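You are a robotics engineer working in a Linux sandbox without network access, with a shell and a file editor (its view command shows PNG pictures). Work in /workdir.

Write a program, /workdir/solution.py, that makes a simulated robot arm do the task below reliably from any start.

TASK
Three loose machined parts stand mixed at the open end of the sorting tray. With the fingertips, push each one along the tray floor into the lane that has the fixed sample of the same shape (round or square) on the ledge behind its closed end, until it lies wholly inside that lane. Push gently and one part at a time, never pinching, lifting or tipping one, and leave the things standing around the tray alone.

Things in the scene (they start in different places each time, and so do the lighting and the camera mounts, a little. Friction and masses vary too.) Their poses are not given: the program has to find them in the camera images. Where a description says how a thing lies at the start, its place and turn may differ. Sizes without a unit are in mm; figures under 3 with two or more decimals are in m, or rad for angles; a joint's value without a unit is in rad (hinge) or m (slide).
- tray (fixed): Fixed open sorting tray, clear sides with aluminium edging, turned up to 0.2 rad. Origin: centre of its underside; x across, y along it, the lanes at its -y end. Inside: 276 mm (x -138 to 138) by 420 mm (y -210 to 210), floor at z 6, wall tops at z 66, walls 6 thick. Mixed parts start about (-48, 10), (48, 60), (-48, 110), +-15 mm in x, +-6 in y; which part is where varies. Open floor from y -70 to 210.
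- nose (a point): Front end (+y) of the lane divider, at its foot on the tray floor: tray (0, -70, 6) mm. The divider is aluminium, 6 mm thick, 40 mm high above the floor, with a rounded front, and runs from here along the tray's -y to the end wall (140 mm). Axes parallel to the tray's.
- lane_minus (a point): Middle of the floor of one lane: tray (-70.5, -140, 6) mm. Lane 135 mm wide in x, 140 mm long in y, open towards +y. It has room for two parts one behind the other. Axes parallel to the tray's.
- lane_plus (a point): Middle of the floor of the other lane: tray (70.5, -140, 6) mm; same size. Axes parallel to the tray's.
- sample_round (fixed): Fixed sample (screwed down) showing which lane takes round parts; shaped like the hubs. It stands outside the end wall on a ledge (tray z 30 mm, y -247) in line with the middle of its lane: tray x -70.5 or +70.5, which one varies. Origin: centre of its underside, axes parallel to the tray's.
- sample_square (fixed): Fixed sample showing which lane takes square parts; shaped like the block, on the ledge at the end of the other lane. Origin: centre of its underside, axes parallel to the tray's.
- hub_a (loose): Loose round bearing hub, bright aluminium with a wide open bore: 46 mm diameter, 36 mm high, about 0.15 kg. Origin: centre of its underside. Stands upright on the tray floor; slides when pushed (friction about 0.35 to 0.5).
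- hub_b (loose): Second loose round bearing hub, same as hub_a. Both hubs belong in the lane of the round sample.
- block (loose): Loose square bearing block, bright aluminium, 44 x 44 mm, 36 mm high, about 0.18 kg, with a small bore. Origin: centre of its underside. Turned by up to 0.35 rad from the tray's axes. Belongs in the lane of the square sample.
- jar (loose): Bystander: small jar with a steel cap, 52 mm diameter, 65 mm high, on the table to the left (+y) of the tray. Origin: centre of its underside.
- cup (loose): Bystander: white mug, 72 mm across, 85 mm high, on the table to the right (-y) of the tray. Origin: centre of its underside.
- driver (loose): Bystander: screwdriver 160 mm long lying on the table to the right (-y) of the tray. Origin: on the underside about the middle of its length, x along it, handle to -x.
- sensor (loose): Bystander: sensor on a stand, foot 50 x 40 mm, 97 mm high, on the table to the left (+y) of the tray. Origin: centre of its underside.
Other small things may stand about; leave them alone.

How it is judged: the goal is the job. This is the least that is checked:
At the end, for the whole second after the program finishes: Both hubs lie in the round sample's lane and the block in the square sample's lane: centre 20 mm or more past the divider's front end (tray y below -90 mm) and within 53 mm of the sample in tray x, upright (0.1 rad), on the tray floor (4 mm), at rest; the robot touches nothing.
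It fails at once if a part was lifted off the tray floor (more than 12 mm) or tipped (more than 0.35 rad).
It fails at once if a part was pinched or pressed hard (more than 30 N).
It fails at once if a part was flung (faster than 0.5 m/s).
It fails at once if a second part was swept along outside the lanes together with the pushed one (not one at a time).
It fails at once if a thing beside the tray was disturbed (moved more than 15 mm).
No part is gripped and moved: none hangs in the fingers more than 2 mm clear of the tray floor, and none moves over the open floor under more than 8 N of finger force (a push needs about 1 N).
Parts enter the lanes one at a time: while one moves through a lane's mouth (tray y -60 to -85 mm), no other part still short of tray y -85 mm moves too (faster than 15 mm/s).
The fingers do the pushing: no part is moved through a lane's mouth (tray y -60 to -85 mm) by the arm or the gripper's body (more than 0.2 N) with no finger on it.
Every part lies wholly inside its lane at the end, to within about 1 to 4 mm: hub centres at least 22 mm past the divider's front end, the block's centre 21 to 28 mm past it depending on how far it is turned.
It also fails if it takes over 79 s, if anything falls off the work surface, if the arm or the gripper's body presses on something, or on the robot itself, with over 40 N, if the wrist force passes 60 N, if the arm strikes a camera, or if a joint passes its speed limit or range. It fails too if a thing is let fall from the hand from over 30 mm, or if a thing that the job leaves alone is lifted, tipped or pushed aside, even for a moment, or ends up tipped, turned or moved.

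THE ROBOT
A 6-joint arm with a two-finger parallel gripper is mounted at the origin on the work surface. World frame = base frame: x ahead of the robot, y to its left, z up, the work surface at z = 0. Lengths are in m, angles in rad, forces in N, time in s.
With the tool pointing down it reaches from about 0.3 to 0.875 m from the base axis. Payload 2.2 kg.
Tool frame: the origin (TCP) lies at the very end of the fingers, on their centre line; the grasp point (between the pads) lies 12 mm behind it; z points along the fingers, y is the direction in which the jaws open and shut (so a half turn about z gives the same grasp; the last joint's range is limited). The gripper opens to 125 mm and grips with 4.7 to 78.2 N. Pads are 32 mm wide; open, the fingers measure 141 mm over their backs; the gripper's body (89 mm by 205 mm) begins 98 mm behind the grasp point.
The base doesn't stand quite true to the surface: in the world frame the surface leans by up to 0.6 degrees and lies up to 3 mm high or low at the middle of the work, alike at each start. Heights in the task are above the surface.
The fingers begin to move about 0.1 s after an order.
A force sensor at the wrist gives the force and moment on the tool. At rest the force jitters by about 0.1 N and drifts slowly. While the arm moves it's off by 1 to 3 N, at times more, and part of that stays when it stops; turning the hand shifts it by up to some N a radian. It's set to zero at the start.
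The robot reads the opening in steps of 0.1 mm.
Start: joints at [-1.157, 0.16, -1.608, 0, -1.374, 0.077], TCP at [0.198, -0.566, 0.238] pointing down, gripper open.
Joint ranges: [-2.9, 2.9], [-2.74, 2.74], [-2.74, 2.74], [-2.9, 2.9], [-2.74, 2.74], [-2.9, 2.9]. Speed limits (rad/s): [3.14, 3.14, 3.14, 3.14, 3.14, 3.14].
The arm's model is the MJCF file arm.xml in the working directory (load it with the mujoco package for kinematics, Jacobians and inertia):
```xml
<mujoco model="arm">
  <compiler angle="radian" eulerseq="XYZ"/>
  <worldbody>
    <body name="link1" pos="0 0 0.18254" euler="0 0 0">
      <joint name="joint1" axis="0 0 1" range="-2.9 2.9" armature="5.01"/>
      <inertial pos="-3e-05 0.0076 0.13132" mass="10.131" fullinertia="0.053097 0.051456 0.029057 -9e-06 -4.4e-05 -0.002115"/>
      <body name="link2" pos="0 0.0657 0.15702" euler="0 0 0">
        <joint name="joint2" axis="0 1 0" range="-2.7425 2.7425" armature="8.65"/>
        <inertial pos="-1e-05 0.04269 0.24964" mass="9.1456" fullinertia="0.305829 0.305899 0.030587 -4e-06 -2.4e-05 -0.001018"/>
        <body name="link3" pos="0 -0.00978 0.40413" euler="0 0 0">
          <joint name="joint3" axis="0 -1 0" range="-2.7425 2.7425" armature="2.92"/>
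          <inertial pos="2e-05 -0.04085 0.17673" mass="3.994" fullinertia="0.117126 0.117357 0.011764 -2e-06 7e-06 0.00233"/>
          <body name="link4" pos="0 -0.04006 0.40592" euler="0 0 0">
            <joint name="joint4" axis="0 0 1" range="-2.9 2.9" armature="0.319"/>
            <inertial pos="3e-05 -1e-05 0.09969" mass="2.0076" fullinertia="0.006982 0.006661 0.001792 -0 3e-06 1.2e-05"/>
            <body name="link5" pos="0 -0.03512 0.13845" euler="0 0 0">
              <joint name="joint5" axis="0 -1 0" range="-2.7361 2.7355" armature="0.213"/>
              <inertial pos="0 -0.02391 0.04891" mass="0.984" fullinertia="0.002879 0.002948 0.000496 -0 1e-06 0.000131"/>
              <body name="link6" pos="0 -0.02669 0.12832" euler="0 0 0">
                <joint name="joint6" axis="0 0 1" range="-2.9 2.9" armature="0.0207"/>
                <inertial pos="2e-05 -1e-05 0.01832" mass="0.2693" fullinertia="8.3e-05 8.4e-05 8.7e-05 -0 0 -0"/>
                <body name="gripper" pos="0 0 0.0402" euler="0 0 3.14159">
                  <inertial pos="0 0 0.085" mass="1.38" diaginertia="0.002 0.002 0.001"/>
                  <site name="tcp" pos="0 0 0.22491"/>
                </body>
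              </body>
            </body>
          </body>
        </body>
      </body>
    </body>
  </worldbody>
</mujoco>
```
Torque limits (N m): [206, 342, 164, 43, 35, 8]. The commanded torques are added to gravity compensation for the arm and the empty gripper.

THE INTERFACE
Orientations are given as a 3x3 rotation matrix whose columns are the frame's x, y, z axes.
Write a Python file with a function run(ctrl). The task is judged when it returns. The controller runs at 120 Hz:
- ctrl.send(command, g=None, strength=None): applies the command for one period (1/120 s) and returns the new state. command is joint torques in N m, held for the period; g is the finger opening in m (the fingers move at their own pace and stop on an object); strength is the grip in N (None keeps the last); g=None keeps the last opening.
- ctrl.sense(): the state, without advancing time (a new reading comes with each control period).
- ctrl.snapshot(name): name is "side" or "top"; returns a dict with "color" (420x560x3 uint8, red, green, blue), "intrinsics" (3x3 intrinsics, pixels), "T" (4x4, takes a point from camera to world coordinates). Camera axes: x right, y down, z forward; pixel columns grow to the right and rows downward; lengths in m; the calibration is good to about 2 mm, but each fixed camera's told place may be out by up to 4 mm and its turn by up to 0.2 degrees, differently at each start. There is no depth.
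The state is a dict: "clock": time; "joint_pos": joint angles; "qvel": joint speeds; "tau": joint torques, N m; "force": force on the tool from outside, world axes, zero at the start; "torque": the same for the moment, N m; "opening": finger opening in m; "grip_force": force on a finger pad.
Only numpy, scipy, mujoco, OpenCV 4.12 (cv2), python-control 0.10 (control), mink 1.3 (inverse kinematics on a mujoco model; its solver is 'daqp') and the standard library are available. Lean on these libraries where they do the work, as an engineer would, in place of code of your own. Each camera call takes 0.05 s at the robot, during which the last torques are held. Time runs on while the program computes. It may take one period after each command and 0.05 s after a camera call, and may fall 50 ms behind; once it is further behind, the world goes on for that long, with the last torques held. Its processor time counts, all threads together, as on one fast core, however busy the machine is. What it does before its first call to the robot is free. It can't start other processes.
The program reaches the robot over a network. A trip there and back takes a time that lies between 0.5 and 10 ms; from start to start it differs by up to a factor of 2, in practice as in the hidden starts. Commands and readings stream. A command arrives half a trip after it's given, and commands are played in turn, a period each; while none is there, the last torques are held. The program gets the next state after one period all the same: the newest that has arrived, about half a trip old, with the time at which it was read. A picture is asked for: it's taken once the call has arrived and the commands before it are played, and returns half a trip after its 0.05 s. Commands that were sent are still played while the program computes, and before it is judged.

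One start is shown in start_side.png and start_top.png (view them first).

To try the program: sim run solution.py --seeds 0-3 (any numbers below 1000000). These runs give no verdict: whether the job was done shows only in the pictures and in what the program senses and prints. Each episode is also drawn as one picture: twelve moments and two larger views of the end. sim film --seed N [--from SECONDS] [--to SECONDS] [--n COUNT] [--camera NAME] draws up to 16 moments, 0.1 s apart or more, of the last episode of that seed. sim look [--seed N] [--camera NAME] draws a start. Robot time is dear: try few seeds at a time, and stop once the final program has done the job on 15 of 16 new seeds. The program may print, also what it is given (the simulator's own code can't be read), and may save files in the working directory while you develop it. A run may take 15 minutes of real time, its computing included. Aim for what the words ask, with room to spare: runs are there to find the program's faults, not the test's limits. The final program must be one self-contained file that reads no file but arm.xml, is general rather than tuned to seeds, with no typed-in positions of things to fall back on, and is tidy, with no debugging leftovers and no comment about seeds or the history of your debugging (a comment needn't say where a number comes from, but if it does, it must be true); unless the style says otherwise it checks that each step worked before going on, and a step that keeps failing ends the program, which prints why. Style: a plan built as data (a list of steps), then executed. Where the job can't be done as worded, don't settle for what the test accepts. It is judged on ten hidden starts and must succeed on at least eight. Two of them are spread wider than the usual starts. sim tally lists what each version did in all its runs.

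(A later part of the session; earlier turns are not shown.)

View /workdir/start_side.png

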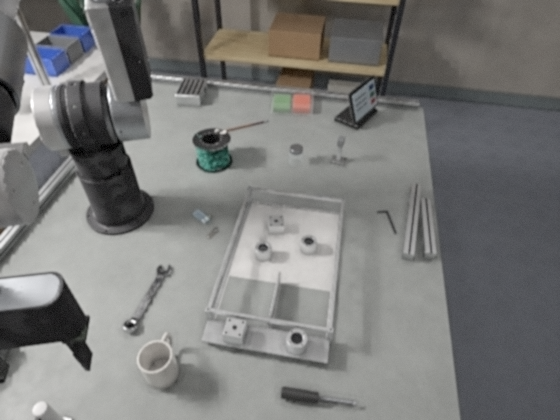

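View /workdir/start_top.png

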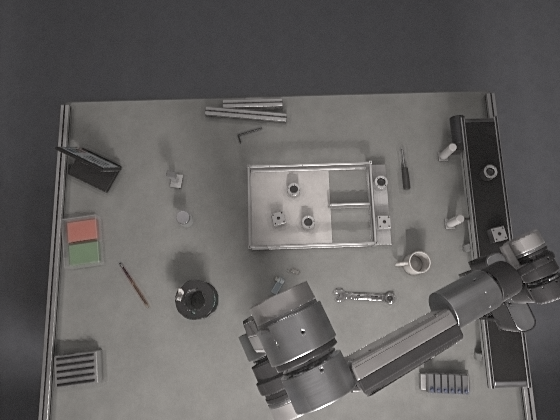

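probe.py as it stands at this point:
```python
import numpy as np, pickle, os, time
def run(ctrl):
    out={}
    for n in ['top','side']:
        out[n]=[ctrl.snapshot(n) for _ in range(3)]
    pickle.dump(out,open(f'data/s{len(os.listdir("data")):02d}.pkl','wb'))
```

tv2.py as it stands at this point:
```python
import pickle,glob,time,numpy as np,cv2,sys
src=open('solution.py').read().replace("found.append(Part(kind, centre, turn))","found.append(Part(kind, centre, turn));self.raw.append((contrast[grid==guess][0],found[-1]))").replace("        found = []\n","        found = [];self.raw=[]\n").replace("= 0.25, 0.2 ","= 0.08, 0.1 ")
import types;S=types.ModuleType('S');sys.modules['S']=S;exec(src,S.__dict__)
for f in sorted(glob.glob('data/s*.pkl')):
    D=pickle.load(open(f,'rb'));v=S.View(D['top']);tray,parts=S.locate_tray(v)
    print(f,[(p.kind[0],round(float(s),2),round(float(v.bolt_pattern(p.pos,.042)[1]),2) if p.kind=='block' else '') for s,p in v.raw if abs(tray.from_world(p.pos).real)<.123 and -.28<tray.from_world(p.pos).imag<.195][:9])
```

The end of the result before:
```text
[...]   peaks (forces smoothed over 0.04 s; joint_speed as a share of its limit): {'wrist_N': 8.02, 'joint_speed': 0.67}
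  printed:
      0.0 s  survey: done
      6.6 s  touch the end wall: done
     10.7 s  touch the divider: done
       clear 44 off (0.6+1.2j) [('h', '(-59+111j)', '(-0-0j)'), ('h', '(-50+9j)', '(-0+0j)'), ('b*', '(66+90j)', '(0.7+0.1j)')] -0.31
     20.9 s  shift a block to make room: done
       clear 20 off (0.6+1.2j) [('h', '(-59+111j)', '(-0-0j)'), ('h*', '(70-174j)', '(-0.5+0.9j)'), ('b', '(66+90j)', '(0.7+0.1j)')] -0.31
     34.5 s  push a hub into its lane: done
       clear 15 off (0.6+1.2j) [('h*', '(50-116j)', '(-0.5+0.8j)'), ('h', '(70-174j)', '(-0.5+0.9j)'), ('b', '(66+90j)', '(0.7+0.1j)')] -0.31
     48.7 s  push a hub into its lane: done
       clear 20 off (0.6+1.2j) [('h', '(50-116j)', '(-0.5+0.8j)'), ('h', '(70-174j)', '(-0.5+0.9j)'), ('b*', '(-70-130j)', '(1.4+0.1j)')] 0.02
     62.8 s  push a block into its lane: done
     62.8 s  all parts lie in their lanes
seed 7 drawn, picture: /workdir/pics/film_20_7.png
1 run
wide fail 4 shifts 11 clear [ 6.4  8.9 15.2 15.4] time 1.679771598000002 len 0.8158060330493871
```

```bash
cd /workdir; sed -n '1,65p;120,215p' solution.py; sed -n '/^class Job/,$p' solution.py
```

```text
"""Sort two hubs and a block into the lanes of a tray by pushing them with the fingertips.

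The top camera finds the samples (and so the tray) and the parts by their bores. Two light
touches on the tray's walls cancel the camera's mounting error. The fingers, held a little apart,
push with their two narrow edges: this two-point contact centres a hub and squares the block, so
a part follows gentle curves. The job is planned as a list of steps and each step is checked.

Lengths are in m and angles in rad. Plane points are complex numbers x + iy, in the tray's frame
unless called world; a heading is the direction of pushing.
"""
import itertools
from collections import Counter
from dataclasses import dataclass

import cv2
import mink
import mujoco
import numpy as np
from scipy import ndimage
from scipy.spatial.transform import Rotation

# Tray and parts
HALF_WIDTH, HALF_LENGTH, FLOOR_Z = 0.138, 0.210, 0.006
NOSE_Y, DIVIDER_HALF, LANE_X = -0.070, 0.003, 0.0705
SAMPLE_Y, LEDGE_Z, MAX_TRAY_TURN = -0.247, 0.030, 0.5
PART_HEIGHT, HUB_RADIUS, BLOCK_HALF = 0.036, 0.023, 0.022
HUB_BORE_RADIUS, BLOCK_BORE_RADIUS, BOLT_OFFSET = 0.014, 0.0055, 0.0155
PARTS_EXPECTED = {"hub": 2, "block": 1}

# The two fingers as a pusher
OPENING, FINGER_THICKNESS, FINGER_HALF_WIDTH = 0.024, 0.008, 0.016
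LEAN = 0.035                # the tips lead, so that they meet a part low down
STANDOFF = {"hub": FINGER_HALF_WIDTH + np.sqrt(HUB_RADIUS**2 - (OPENING / 2)**2),
            "block": FINGER_HALF_WIDTH + BLOCK_HALF}    # TCP to the centre of the pushed part
LANDING_GAP = 0.007         # between the fingers and the part when they go down or up
PUSH_Z, HOVER_Z, TRAVEL_Z = FLOOR_Z + 0.012, 0.060, 0.200
PUSH_SPEED, CREEP_SPEED, LOWER_SPEED, AIR_SPEED = 0.06, 0.02, 0.05, 0.25
PUSH_FORCE_LIMIT, TOUCH_FORCE = 6.5, 4.5
TOUCH_RANGE = 0.018         # how far a wall may be from where the camera puts it

# Planning
INTO_LANE, ACROSS_LANE = -np.pi / 2, 0.0
GOAL_Y = {"back": -0.174, "front": -0.116, "alone": -0.130}
LANE_MARGIN, LANE_X_TOLERANCE = 0.008, 0.048
TURN_RADII = (0.06, 0.10)
SEATING_RUN = 0.006         # straight start of a push, in which the part settles on the fingers
AMPLE_CLEARANCE, GOOD_CLEARANCE, LEAST_CLEARANCE = 0.022, 0.008, 0.004
PLACE_TOLERANCE, TURN_TOLERANCE = 0.003, 0.08
MAX_ATTEMPTS = 3

# Vision
MAP_X, MAP_Y, MAP_PIXEL = (0.28, 0.95), (-0.60, 0.50), 0.002    # world area searched
MIN_BORE_CONTRAST, MIN_BOLT_CONTRAST = 0.25, 0.2                # in log brightness
FRAMES_PER_LOOK = 3

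# Joint servo
DT = 1 / 120
KP = np.array([1500, 2000, 900, 180, 140, 15.0])
KD = np.array([160, 220, 85, 10, 7.5, 0.7])
KI = 3 * KP
DRY_FRICTION = np.array([3.9, 4.5, 3.5, 0.6, 0.65, 0.14])
VISCOUS_FRICTION = np.array([3.2, 2.2, 1.9, 0.38, 0.45, 0.2])
SWING_SPEED = np.array([1.4, 1.2, 1.4, 1.5, 1.5, 2.1])


    """A few averaged frames of the top camera, sampled at world points."""

    def __init__(self, shots):
        grey = np.mean([cv2.cvtColor(s["color"], cv2.COLOR_RGB2GRAY) for s in shots], axis=0)
        self.grey = grey.astype(np.float32)
        self.projection = shots[0]["intrinsics"] @ np.linalg.inv(shots[0]["T"])[:3]

    def brightness(self, points, z):
        """Log brightness at a 2-D array of world points at height z."""
        u, v, w = (r[0] * points.real + r[1] * points.imag + r[2] * z + r[3]
                   for r in self.projection)
        grey = cv2.remap(self.grey, (u / w).astype(np.float32), (v / w).astype(np.float32),
                         cv2.INTER_CUBIC, borderMode=cv2.BORDER_REPLICATE)
        return np.log(np.maximum(grey, 0) + 10)

    def find(self, z):
        """Everything that looks like a part with its top at height z, clearest of a kind first."""
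        grid = np.arange(*MAP_X, MAP_PIXEL)[:, None] + 1j * np.arange(*MAP_Y, MAP_PIXEL)
        image = self.brightness(grid, z)
        found = []
        for kind, bore in (("hub", HUB_BORE_RADIUS), ("block", BLOCK_BORE_RADIUS)):
            # A bore: the darkest quarter of a ring around it is brighter than all its inside.
            ring = [cv2.filter2D(image, -1, kernel) for kernel in ring_quarters(bore + 0.005)]
            inside = cv2.dilate(image, disc(max(bore - 0.006, MAP_PIXEL)))
            contrast = np.min(ring, axis=0) - inside
            peaks = contrast == ndimage.maximum_filter(contrast, int(0.03 / MAP_PIXEL))
            peaks &= contrast > MIN_BORE_CONTRAST
            for guess in grid[peaks][np.argsort(-contrast[peaks])]:
                centre = self.bore_centre(guess, bore, z)
                turn, bolts = self.bolt_pattern(centre, z) if kind == "block" else (0.0, np.inf)
                if bolts > MIN_BOLT_CONTRAST and all(abs(centre - p.pos) > 0.035 for p in found):
                    found.append(Part(kind, centre, turn))
        return found

    def bore_centre(self, centre, radius, z):
        """Centroid of the dark spot near the given point."""
        steps = np.arange(-0.02, 0.0201, 0.0005)
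        patch = steps[:, None] + 1j * steps
        distance = np.abs(patch)
        for _ in range(3):
            image = self.brightness(centre + patch, z)
            dark = np.median(image[distance < 0.6 * radius])
            bright = np.percentile(image[np.abs(distance - radius - 0.005) < 0.001], 25)
            weight = np.clip(2 * (bright - image) / max(bright - dark, 0.05) - 0.5, 0, 1)
            weight *= distance < radius + 0.004
            centre += (weight * patch).sum() / max(weight.sum(), 1)
        return centre

    def bolt_pattern(self, centre, z):
        """Turn of a block, from its four bolt holes, and their contrast."""
        turns = np.linspace(-np.pi / 4, np.pi / 4, 90, endpoint=False)
        corners = BOLT_OFFSET * np.array([1 + 1j, 1 - 1j, -1 + 1j, -1 - 1j])
        holes = unit(turns)[:, None] * corners
        face = self.brightness(centre + 0.72 * holes, z)
        depth = (face - self.brightness(centre + holes, z)).mean(axis=1)
        depth = ndimage.gaussian_filter1d(depth, 2, mode="wrap")
        return turns[depth.argmax()], depth.max()


def disc(radius):
    size = 2 * round(radius / MAP_PIXEL) + 1
    return cv2.getStructuringElement(cv2.MORPH_ELLIPSE, (size, size))


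def ring_quarters(radius):
    """Averaging kernels for eight overlapping quarters of a thin ring."""
    size = round(radius / MAP_PIXEL) + 1
    steps = np.arange(-size, size + 1) * MAP_PIXEL
    patch = steps[:, None] + 1j * steps
    ring = np.maximum(1 - np.abs(np.abs(patch) - radius) / MAP_PIXEL, 0)
    quarters = [ring * (np.abs(np.angle(patch * unit(k * np.pi / 4))) < np.pi / 4)
                for k in range(8)]
    return [quarter / quarter.sum() for quarter in quarters]


def parts_in(tray, found):
    """The clearest finds inside the tray, in its frame; None if a part is missing."""
    parts = [Part(p.kind, tray.from_world(p.pos), p.turn - tray.turn) for p in found]
    inside = [p for p in parts if abs(p.pos.real) < HALF_WIDTH - 0.015
              and abs(p.pos.imag) < HALF_LENGTH - 0.015]
    chosen = [p for kind, count in PARTS_EXPECTED.items()
              for p in [q for q in inside if q.kind == kind][:count]]
    return tuple(chosen) if len(chosen) == sum(PARTS_EXPECTED.values()) else None


def locate_tray(view):
    """The tray and its parts, from the pair of samples that has all the parts in front of it."""
    samples = view.find(LEDGE_Z + PART_HEIGHT)
    loose = view.find(FLOOR_Z + PART_HEIGHT)
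    for hub, block in itertools.permutations(samples, 2):
        if (hub.kind, block.kind) != ("hub", "block"):
            continue
        across = hub.pos - block.pos
        side = 1 if across.real > 0 else -1
        turn = np.angle(side * across)
        if abs(abs(across) - 2 * LANE_X) < 0.006 and abs(turn) < MAX_TRAY_TURN:
class Job:
    """Builds the list of steps and carries it out."""

    def __init__(self, ctrl):
        self.ctrl = ctrl
        self.arm = Arm(ctrl)
        self.tray = None        # as the camera sees it
        self.parts = None
        self.offset = 0j        # where the arm finds the tray, less where the camera sees it

    def run(self):
        steps = [Survey(),
                 Touch("touch the end wall", complex(-LANE_X, -HALF_LENGTH), INTO_LANE),
                 Touch("touch the divider", complex(-DIVIDER_HALF, NOSE_Y - 0.045), ACROSS_LANE)]
        actions = {Survey: self.survey, Touch: self.touch, Push: self.push}
        failures = Counter()
        while steps:
            step = steps[0]
            try:
                actions[type(step)](step)
                steps.pop(0)
                self.report(f"{step.name}: done")
            except StepFailed as reason:
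                self.report(f"{step.name}: {reason}")
                failures[step.name] += 1
                if failures[step.name] >= MAX_ATTEMPTS:
                    raise GiveUp(f"'{step.name}' keeps failing: {reason}") from None
                self.arm.go_home()
            if self.parts:
                steps = self.with_current_pushes(steps)

    def with_current_pushes(self, steps):
        """The steps, with the pushes planned afresh if they don't fit the parts as last seen."""
        pushes = [step for step in steps if isinstance(step, Push)]
        if pushes and same_layout(self.tray, pushes[0].before, self.parts):
            return steps
        others = [step for step in steps if not isinstance(step, Push)]
        return others + Planner(self.tray).plan(self.parts)

    def report(self, text):
        print(f"{self.arm.state['clock']:5.1f} s  {text}")

    def look(self):
        self.arm.go_home()
        return View([self.ctrl.snapshot("top") for _ in range(FRAMES_PER_LOOK)])

    def look_at_parts(self):
        for _ in range(MAX_ATTEMPTS):
            parts = parts_in(self.tray, self.look().find(FLOOR_Z + PART_HEIGHT))
            if parts:
                return parts
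        raise GiveUp("the three parts can no longer all be seen in the tray")

    def poses(self, points, headings):
        """World tool poses at pushing height for points and headings in the tray."""
        world = self.tray.to_world(np.asarray(points) + self.offset)
        return np.stack(np.broadcast_arrays(world.real, world.imag, PUSH_Z,
                                            np.asarray(headings) + self.tray.turn), axis=-1)

    def survey(self, _):
        self.tray, self.parts = locate_tray(self.look())

    def touch(self, step):
        """Correct the offset along the heading by where the wall is really met."""
        arm, forward = self.arm, unit(step.heading)
        contact = step.point - FINGER_HALF_WIDTH * forward
        near, far = contact - TOUCH_RANGE * forward, contact + (TOUCH_RANGE + 0.006) * forward
        start, end = self.poses([near, far], step.heading)
        if arm.pose is None:    # land with room in the wrist for both touches
            arm.land(self.poses(near, [step.heading, INTO_LANE, ACROSS_LANE]))
        else:                   # already down in the lane: turn in the middle of it
            middle = self.poses(complex(-LANE_X, (NOSE_Y - HALF_LENGTH) / 2), step.heading)
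            if not arm.follow(timed([arm.pose, middle, start], 0.1), 2 * PUSH_FORCE_LIMIT):
                raise StepFailed("the fingers met something in the lane")
            arm.hold(0.1)
        baseline = arm.force.copy()
        arm.move(end, CREEP_SPEED, TOUCH_FORCE)
        arm.hold(0.15)
        pressing = along(complex(*(baseline - arm.force)[:2]), unit(step.heading + self.tray.turn))
        miss = along(self.tray.from_world(complex(*arm.tcp()[:2])) - contact, forward)
        arm.move(start, PUSH_SPEED)
        if pressing < 0.4 * TOUCH_FORCE or abs(miss) > TOUCH_RANGE:
            raise StepFailed("no wall was felt where the camera shows it")
        self.offset += (miss - along(self.offset, forward)) * forward

    def push(self, step):
        """Push, back off, and look whether the part arrived."""
        arm, part = self.arm, step.before[step.index]
        points, headings = trace(part.pos, step.heading, step.segments, 30)
        tips = points - STANDOFF[part.kind] * unit(headings)
        tips[0] -= LANDING_GAP * unit(step.heading)
        poses = self.poses(tips, headings)
        speeds = np.where(np.abs(points[1:] - part.pos) <= SEATING_RUN, CREEP_SPEED, PUSH_SPEED)
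        try:
            arm.land(poses)
            completed = arm.follow(timed(poses, speeds), PUSH_FORCE_LIMIT)
            back = -LANDING_GAP * unit(arm.pose[3])
            arm.move(arm.pose + [back.real, back.imag, 0, 0], PUSH_SPEED / 2)
        finally:
            self.parts = self.look_at_parts()
        if not completed:
            raise StepFailed("the part resisted, so the push was stopped")
        goal = step.after()[step.index].pos
        moved = min((p for p in self.parts if p.kind == part.kind), key=lambda p: abs(p.pos - goal))
        if abs(moved.pos - goal) > 0.025 or (step.into_lane and not self.tray.holds(moved)):
            raise StepFailed(f"the part ended {1000 * abs(moved.pos - goal):.0f} mm from its goal")


def run(ctrl):
    job = Job(ctrl)
    try:
        job.run()
        job.report("all parts lie in their lanes")
    except GiveUp as reason:
        job.report(f"stopped: {reason}")
    job.arm.go_home()
```

```bash
cd /workdir; python - <<'E'
s=open('solution.py').read()
a='''        job.report("all parts lie in their lanes")
'''
assert a in s
s=s.replace(a,'''        places = ", ".join(f"{p.kind} ({1000 * p.pos.real:.0f}, {1000 * p.pos.imag:.0f})"
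                           for p in job.parts)
        job.report(f"all parts lie in their lanes, at tray x, y in mm: {places}")
''')
open('solution.py','w').write(s)
E
cat > probe.py <<'E'
import pickle, os
def run(ctrl):
    pickle.dump({'top':[ctrl.snapshot('top') for _ in range(3)]},open(f'data/t{os.urandom(3).hex()}.pkl','wb'))
E
sim run probe.py --seeds 20-43 | grep -c ran
cat > tv3.py <<'E'
import pickle,glob,numpy as np,sys,types
src=open('solution.py').read().replace("found.append(Part(kind, centre, turn))","found.append(Part(kind, centre, turn));self.raw.append((contrast[grid==guess][0],bolts,found[-1]))").replace("        found = []\n","        found = [];self.raw=[]\n")
S=types.ModuleType('S');sys.modules['S']=S;exec(src,S.__dict__)
for f in sorted(glob.glob('data/t*.pkl')):
    v=S.View(pickle.load(open(f,'rb'))['top'])
    try:tray,parts=S.locate_tray(v)
    except Exception as e:print(f,e);continue
    r=[(s,b,p) for s,b,p in v.raw if abs(tray.from_world(p.pos).real)<.123 and -.28<tray.from_world(p.pos).imag<.195]
    plan=S.Planner(tray).plan(parts)
    print(f,'%.2f %.2f %.2f'%(tray.origin.real,tray.origin.imag,tray.turn),len(r),'hub %.2f blk %.2f bolts %.2f'%(min(s for s,b,p in r if p.kind=='hub'),min(s for s,b,p in r if p.kind=='block'),min(b for s,b,p in r)),[round(p.clearance*1e3) for p in plan],[str(np.round(p.pos*1e3)) for p in parts])
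E
python tv3.py
```

```text
24
data/t09d7b4.pkl 0.58 0.07 0.08 5 hub 0.68 blk 0.73 bolts 0.54 [21, 35, 15] ['(58+58j)', '(-36+112j)', '(-47+6j)']
data/t1f29f5.pkl 0.57 0.08 -0.07 5 hub 0.58 blk 0.97 bolts 0.71 [18, 16, 23] ['(-56+7j)', '(63+63j)', '(-53+107j)']
data/t3a88c8.pkl 0.55 0.13 -0.16 5 hub 0.81 blk 1.28 bolts 0.67 [19, 18, 15] ['(-43+110j)', '(-49+7j)', '(55+62j)']
data/t412722.pkl 0.50 -0.10 0.05 5 hub 0.75 blk 0.96 bolts 0.55 [20, 17, 34] ['(-43+8j)', '(-45+111j)', '(45+56j)']
data/t47da04.pkl 0.56 0.12 -0.07 5 hub 0.69 blk 0.98 bolts 0.69 [19, 25, 15] ['(-36+104j)', '(-36+9j)', '(38+55j)']
data/t590a75.pkl 0.52 -0.08 -0.01 5 hub 0.74 blk 1.17 bolts 0.63 [20, 29, 15] ['(-57+9j)', '(-47+112j)', '(43+54j)']
data/t5b53c8.pkl 0.55 -0.03 0.14 5 hub 0.65 blk 1.16 bolts 0.75 [39, 15, 22] ['(-34+112j)', '(63+64j)', '(-54+10j)']
data/t5c8333.pkl 0.52 -0.12 0.01 5 hub 0.70 blk 0.76 bolts 0.47 [13, 35, 17] ['(-46+111j)', '(32+58j)', '(-61+5j)']
data/t5cd0f3.pkl 0.60 0.04 -0.05 5 hub 0.64 blk 0.82 bolts 0.49 [44, 21, 15] ['(58+56j)', '(-57+111j)', '(-38+5j)']
data/t7bdd57.pkl 0.50 -0.11 0.06 5 hub 0.81 blk 1.20 bolts 0.57 [18, 18, 25] ['(-54+6j)', '(35+58j)', '(-58+105j)']
data/t870047.pkl 0.56 0.08 0.18 5 hub 0.59 blk 0.78 bolts 0.58 [21, 24, 18] ['(49+62j)', '(-60+109j)', '(-52+4j)']
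data/t92dbfe.pkl 0.59 -0.06 -0.18 5 hub 0.81 blk 1.00 bolts 0.69 [21, 19, 27] ['(56+62j)', '(-62+3j)', '(-52+108j)']
data/t97f823.pkl 0.55 -0.00 -0.03 5 hub 0.57 blk 0.89 bolts 0.57 [34, 15, 24] ['(-43+104j)', '(48+57j)', '(-34+6j)']
data/tb2e5fb.pkl 0.52 -0.10 0.01 5 hub 0.61 blk 0.89 bolts 0.63 [35, 15, 44] ['(44+58j)', '(-49+112j)', '(-61+13j)']
data/tb2e9ce.pkl 0.59 0.09 0.08 5 hub 0.94 blk 1.14 bolts 0.70 [21, 18, 15] ['(-59+12j)', '(-44+109j)', '(55+55j)']
data/tc08acf.pkl 0.52 0.14 0.13 5 hub 0.54 blk 0.94 bolts 0.55 [16, 36, 17] ['(-46+113j)', '(34+64j)', '(-50+11j)']
data/tc3b618.pkl 0.62 0.00 -0.10 5 hub 0.78 blk 1.17 bolts 0.70 [22, 29, 15] ['(-53+4j)', '(-60+116j)', '(35+61j)']
data/tc63cef.pkl 0.52 -0.06 0.08 5 hub 0.47 blk 0.87 bolts 0.45 [26, 28, 15] ['(-52+116j)', '(-38+9j)', '(37+63j)']
data/tcac79d.pkl 0.53 -0.04 -0.07 5 hub 0.86 blk 1.08 bolts 0.56 [26, 21, 15] ['(-35+8j)', '(-35+105j)', '(43+64j)']
data/tcea635.pkl 0.61 0.13 -0.17 5 hub 0.57 blk 0.74 bolts 0.55 [16, 35, 18] ['(-44+110j)', '(38+66j)', '(-57+15j)']
data/td325dd.pkl 0.48 -0.07 -0.09 5 hub 0.44 blk 1.20 bolts 0.77 [41, 15, 23] ['(46+54j)', '(-53+109j)', '(-36+11j)']
data/td5b067.pkl 0.56 0.14 0.06 5 hub 0.67 blk 0.96 bolts 0.64 [33, 25, 19] ['(-58+14j)', '(-54+111j)', '(38+59j)']
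data/td691cf.pkl 0.53 -0.03 0.03 5 hub 0.77 blk 0.96 bolts 0.47 [22, 23, 15] ['(54+59j)', '(-52+9j)', '(-46+104j)']
data/tf0d537.pkl 0.60 0.06 -0.18 5 hub 0.66 blk 1.18 bolts 0.58 [21, 18, 38] ['(-60+16j)', '(49+62j)', '(-52+107j)']
```

```bash
cd /workdir; sim run solution.py --seeds 100-107 | grep -v ': done'
```

```text
seed 100: ran (51.09 s, 0.31 s of it while the program computed)
  peaks (forces smoothed over 0.04 s; joint_speed as a share of its limit): {'wrist_N': 7.74, 'joint_speed': 0.67}
  printed:
     49.6 s  all parts lie in their lanes, at tray x, y in mm: hub (-70, -173), hub (-51, -115), block (71, -130)
seed 101: ran (51.96 s, 0.42 s of it while the program computed)
  peaks (forces smoothed over 0.04 s; joint_speed as a share of its limit): {'wrist_N': 7.49, 'joint_speed': 0.67}
  printed:
     50.4 s  all parts lie in their lanes, at tray x, y in mm: hub (71, -172), hub (51, -114), block (-69, -129)
seed 102: ran (51.53 s, 0.35 s of it while the program computed)
  peaks (forces smoothed over 0.04 s; joint_speed as a share of its limit): {'wrist_N': 8.77, 'joint_speed': 0.67}
  printed:
     50.1 s  all parts lie in their lanes, at tray x, y in mm: hub (51, -115), hub (71, -173), block (-70, -130)
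seed 103: ran (51.18 s, 0.38 s of it while the program computed)
  peaks (forces smoothed over 0.04 s; joint_speed as a share of its limit): {'wrist_N': 7.31, 'joint_speed': 0.67}
  printed:
     49.7 s  all parts lie in their lanes, at tray x, y in mm: hub (-91, -115), hub (-65, -173), block (71, -131)
seed 104: ran (49.8 s, 0.47 s of it while the program computed)
  peaks (forces smoothed over 0.04 s; joint_speed as a share of its limit): {'wrist_N': 8.55, 'joint_speed': 0.67}
  printed:
     48.3 s  all parts lie in their lanes, at tray x, y in mm: hub (-71, -173), hub (-45, -115), block (72, -130)
seed 105: ran (51.29 s, 0.3 s of it while the program computed)
  peaks (forces smoothed over 0.04 s; joint_speed as a share of its limit): {'wrist_N': 7.56, 'joint_speed': 0.59}
  printed:
     49.8 s  all parts lie in their lanes, at tray x, y in mm: hub (70, -174), hub (44, -116), block (-71, -131)
seed 106: ran (50.33 s, 0.35 s of it while the program computed)
  peaks (forces smoothed over 0.04 s; joint_speed as a share of its limit): {'wrist_N': 8.07, 'joint_speed': 0.67}
  printed:
     48.8 s  all parts lie in their lanes, at tray x, y in mm: hub (-51, -114), hub (-70, -173), block (71, -130)
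seed 107: ran (51.23 s, 0.28 s of it while the program computed)
  peaks (forces smoothed over 0.04 s; joint_speed as a share of its limit): {'wrist_N': 9.34, 'joint_speed': 0.67}
  printed:
     49.8 s  all parts lie in their lanes, at tray x, y in mm: hub (71, -173), hub (51, -115), block (-71, -131)
seed 100 drawn, picture: /workdir/pics/film_52_100.png
seed 101 drawn, picture: /workdir/pics/film_52_101.png
seed 102 drawn, picture: /workdir/pics/film_52_102.png
seed 103 drawn, picture: /workdir/pics/film_52_103.png
seed 104 drawn, picture: /workdir/pics/film_52_104.png
seed 105 drawn, picture: /workdir/pics/film_52_105.png
seed 106 drawn, picture: /workdir/pics/film_52_106.png
seed 107 drawn, picture: /workdir/pics/film_52_107.png
8 run
```

```bash
cd /workdir; sim run solution.py --seeds 108-115 > out2.txt; grep -v ': done\|drawn\|printed' out2.txt; sim tally; python -c "
import cv2,glob,numpy as np
ims=[cv2.imread(glob.glob(f'pics/film_*_{s}.png')[0])[675:,:600][90:370,100:500] for s in range(100,116)]
cv2.imwrite('z1.png',np.vstack([np.hstack(ims[i:i+4]) for i in range(0,16,4)]))"
```

View /workdir/z1.png

```text
seed 108: ran (51.03 s, 0.45 s of it while the program computed)
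  peaks (forces smoothed over 0.04 s; joint_speed as a share of its limit): {'wrist_N': 8.13, 'joint_speed': 0.67}
     49.5 s  all parts lie in their lanes, at tray x, y in mm: hub (71, -173), hub (51, -115), block (-71, -130)
seed 109: ran (51.08 s, 0.43 s of it while the program computed)
  peaks (forces smoothed over 0.04 s; joint_speed as a share of its limit): {'wrist_N': 7.98, 'joint_speed': 0.67}
     49.6 s  all parts lie in their lanes, at tray x, y in mm: hub (-52, -115), hub (-82, -173), block (71, -131)
seed 110: ran (52.91 s, 0.38 s of it while the program computed)
  peaks (forces smoothed over 0.04 s; joint_speed as a share of its limit): {'wrist_N': 7.91, 'joint_speed': 0.58}
     51.4 s  all parts lie in their lanes, at tray x, y in mm: hub (-71, -173), hub (-44, -115), block (70, -130)
seed 111: ran (48.19 s, 0.43 s of it while the program computed)
  peaks (forces smoothed over 0.04 s; joint_speed as a share of its limit): {'wrist_N': 8.0, 'joint_speed': 0.67}
     46.7 s  all parts lie in their lanes, at tray x, y in mm: hub (-44, -115), hub (-71, -173), block (70, -131)
seed 112: ran (52.12 s, 0.43 s of it while the program computed)
  peaks (forces smoothed over 0.04 s; joint_speed as a share of its limit): {'wrist_N': 8.48, 'joint_speed': 0.67}
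     50.6 s  all parts lie in their lanes, at tray x, y in mm: hub (-44, -115), hub (-71, -173), block (71, -130)
seed 113: ran (49.98 s, 0.29 s of it while the program computed)
  peaks (forces smoothed over 0.04 s; joint_speed as a share of its limit): {'wrist_N': 8.43, 'joint_speed': 0.67}
     48.5 s  all parts lie in their lanes, at tray x, y in mm: hub (70, -173), hub (47, -114), block (-71, -131)
seed 114: ran (51.05 s, 0.31 s of it while the program computed)
  peaks (forces smoothed over 0.04 s; joint_speed as a share of its limit): {'wrist_N': 8.63, 'joint_speed': 0.67}
     49.5 s  all parts lie in their lanes, at tray x, y in mm: hub (-45, -115), hub (-71, -173), block (71, -131)
seed 115: ran (50.73 s, 0.39 s of it while the program computed)
  peaks (forces smoothed over 0.04 s; joint_speed as a share of its limit): {'wrist_N': 7.92, 'joint_speed': 0.67}
     49.2 s  all parts lie in their lanes, at tray x, y in mm: hub (46, -114), hub (70, -173), block (-70, -130)
8 run
version 1, probe.py: 2 runs, on seeds 0-1; peak wrist force 2 N, highest fall 0 mm, largest shift of a thing to be left alone 0 mm
version 2, probe.py: 10 runs, on seeds 2-11; peak wrist force 2 N, highest fall 0 mm, largest shift of a thing to be left alone 0 mm
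version 3, probe2.py: 1 runs, on seeds 6; peak wrist force 2 N, highest fall 0 mm, largest shift of a thing to be left alone 0 mm
version 4, dev.py: 1 runs, on seeds 4; peak wrist force 31 N, highest fall 0 mm, largest shift of a thing to be left alone 0 mm
version 5, dev.py: 4 runs, on seeds 2-5; peak wrist force 9 N, highest fall 0 mm, largest shift of a thing to be left alone 0 mm
version 6, dev1.py: 1 runs, on seeds 3; peak wrist force 9 N, highest fall 0 mm, largest shift of a thing to be left alone 0 mm
version 7, dev2.py: 1 runs, on seeds 7; peak wrist force 8 N, highest fall 0 mm, largest shift of a thing to be left alone 0 mm
version 8, probe.py: 24 runs, on seeds 20-43; peak wrist force 2 N, highest fall 0 mm, largest shift of a thing to be left alone 0 mm
version 9, solution.py as it stands: 16 runs, on seeds 100-115; peak wrist force 9 N, highest fall 0 mm, largest shift of a thing to be left alone 0 mm
```

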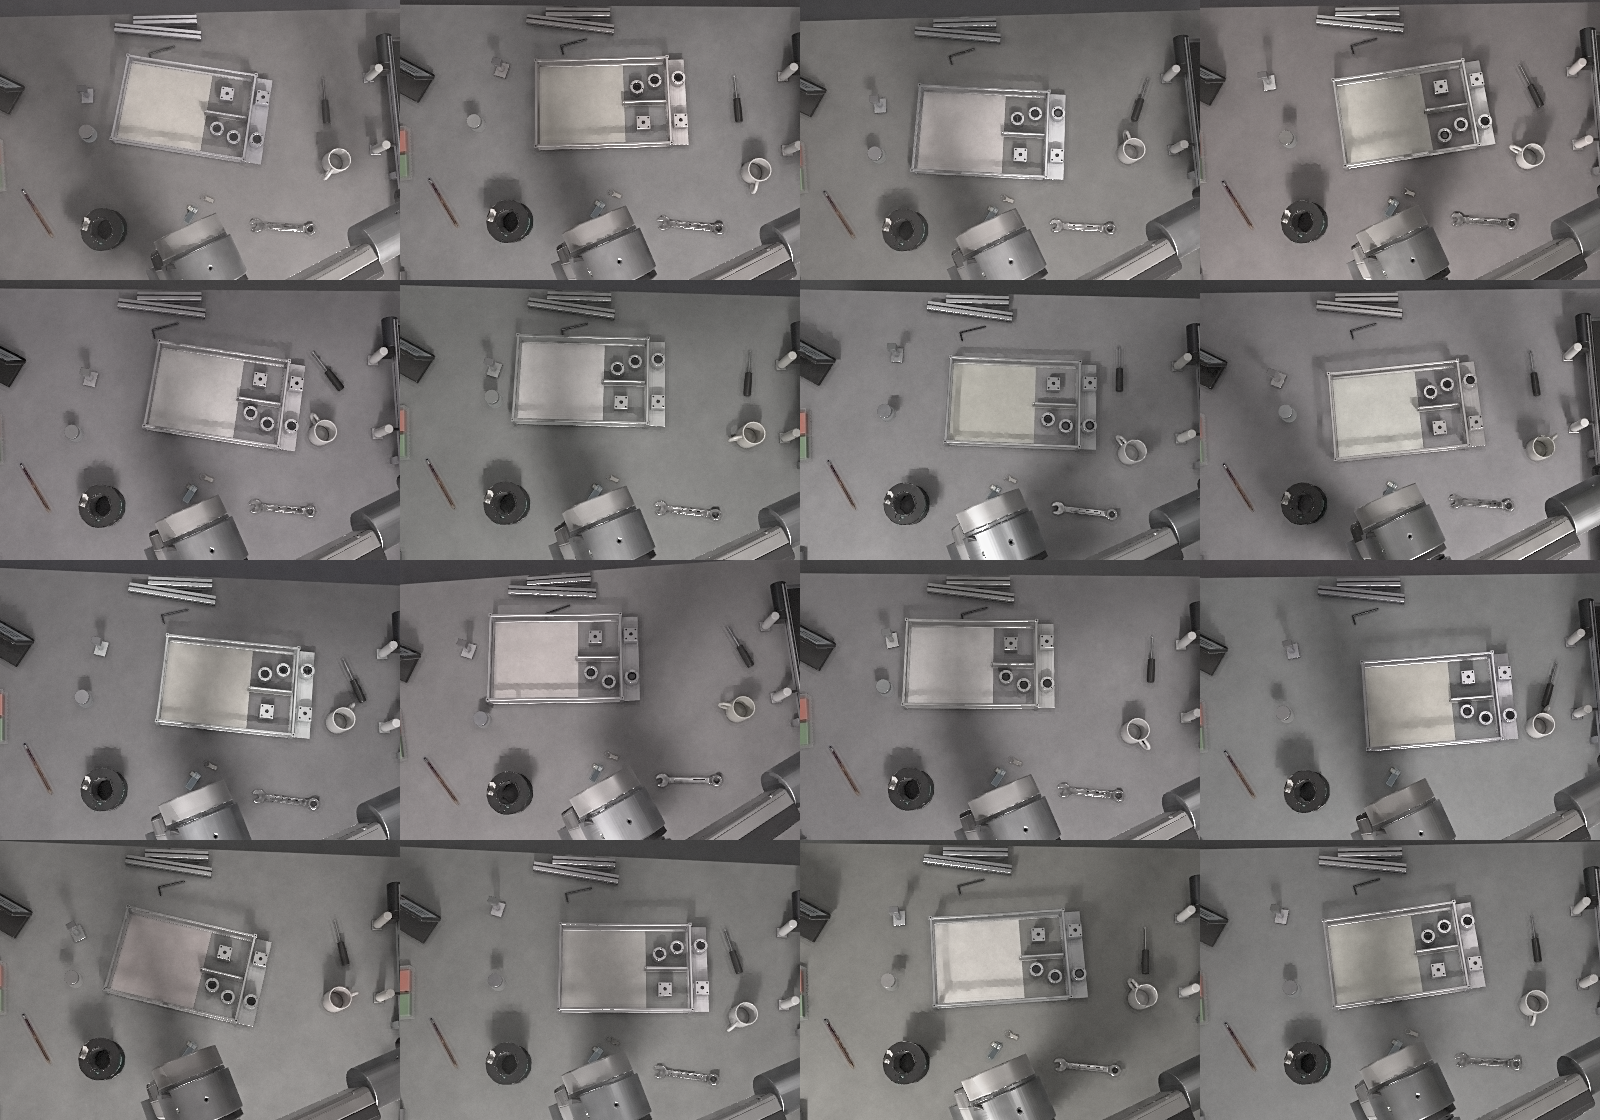

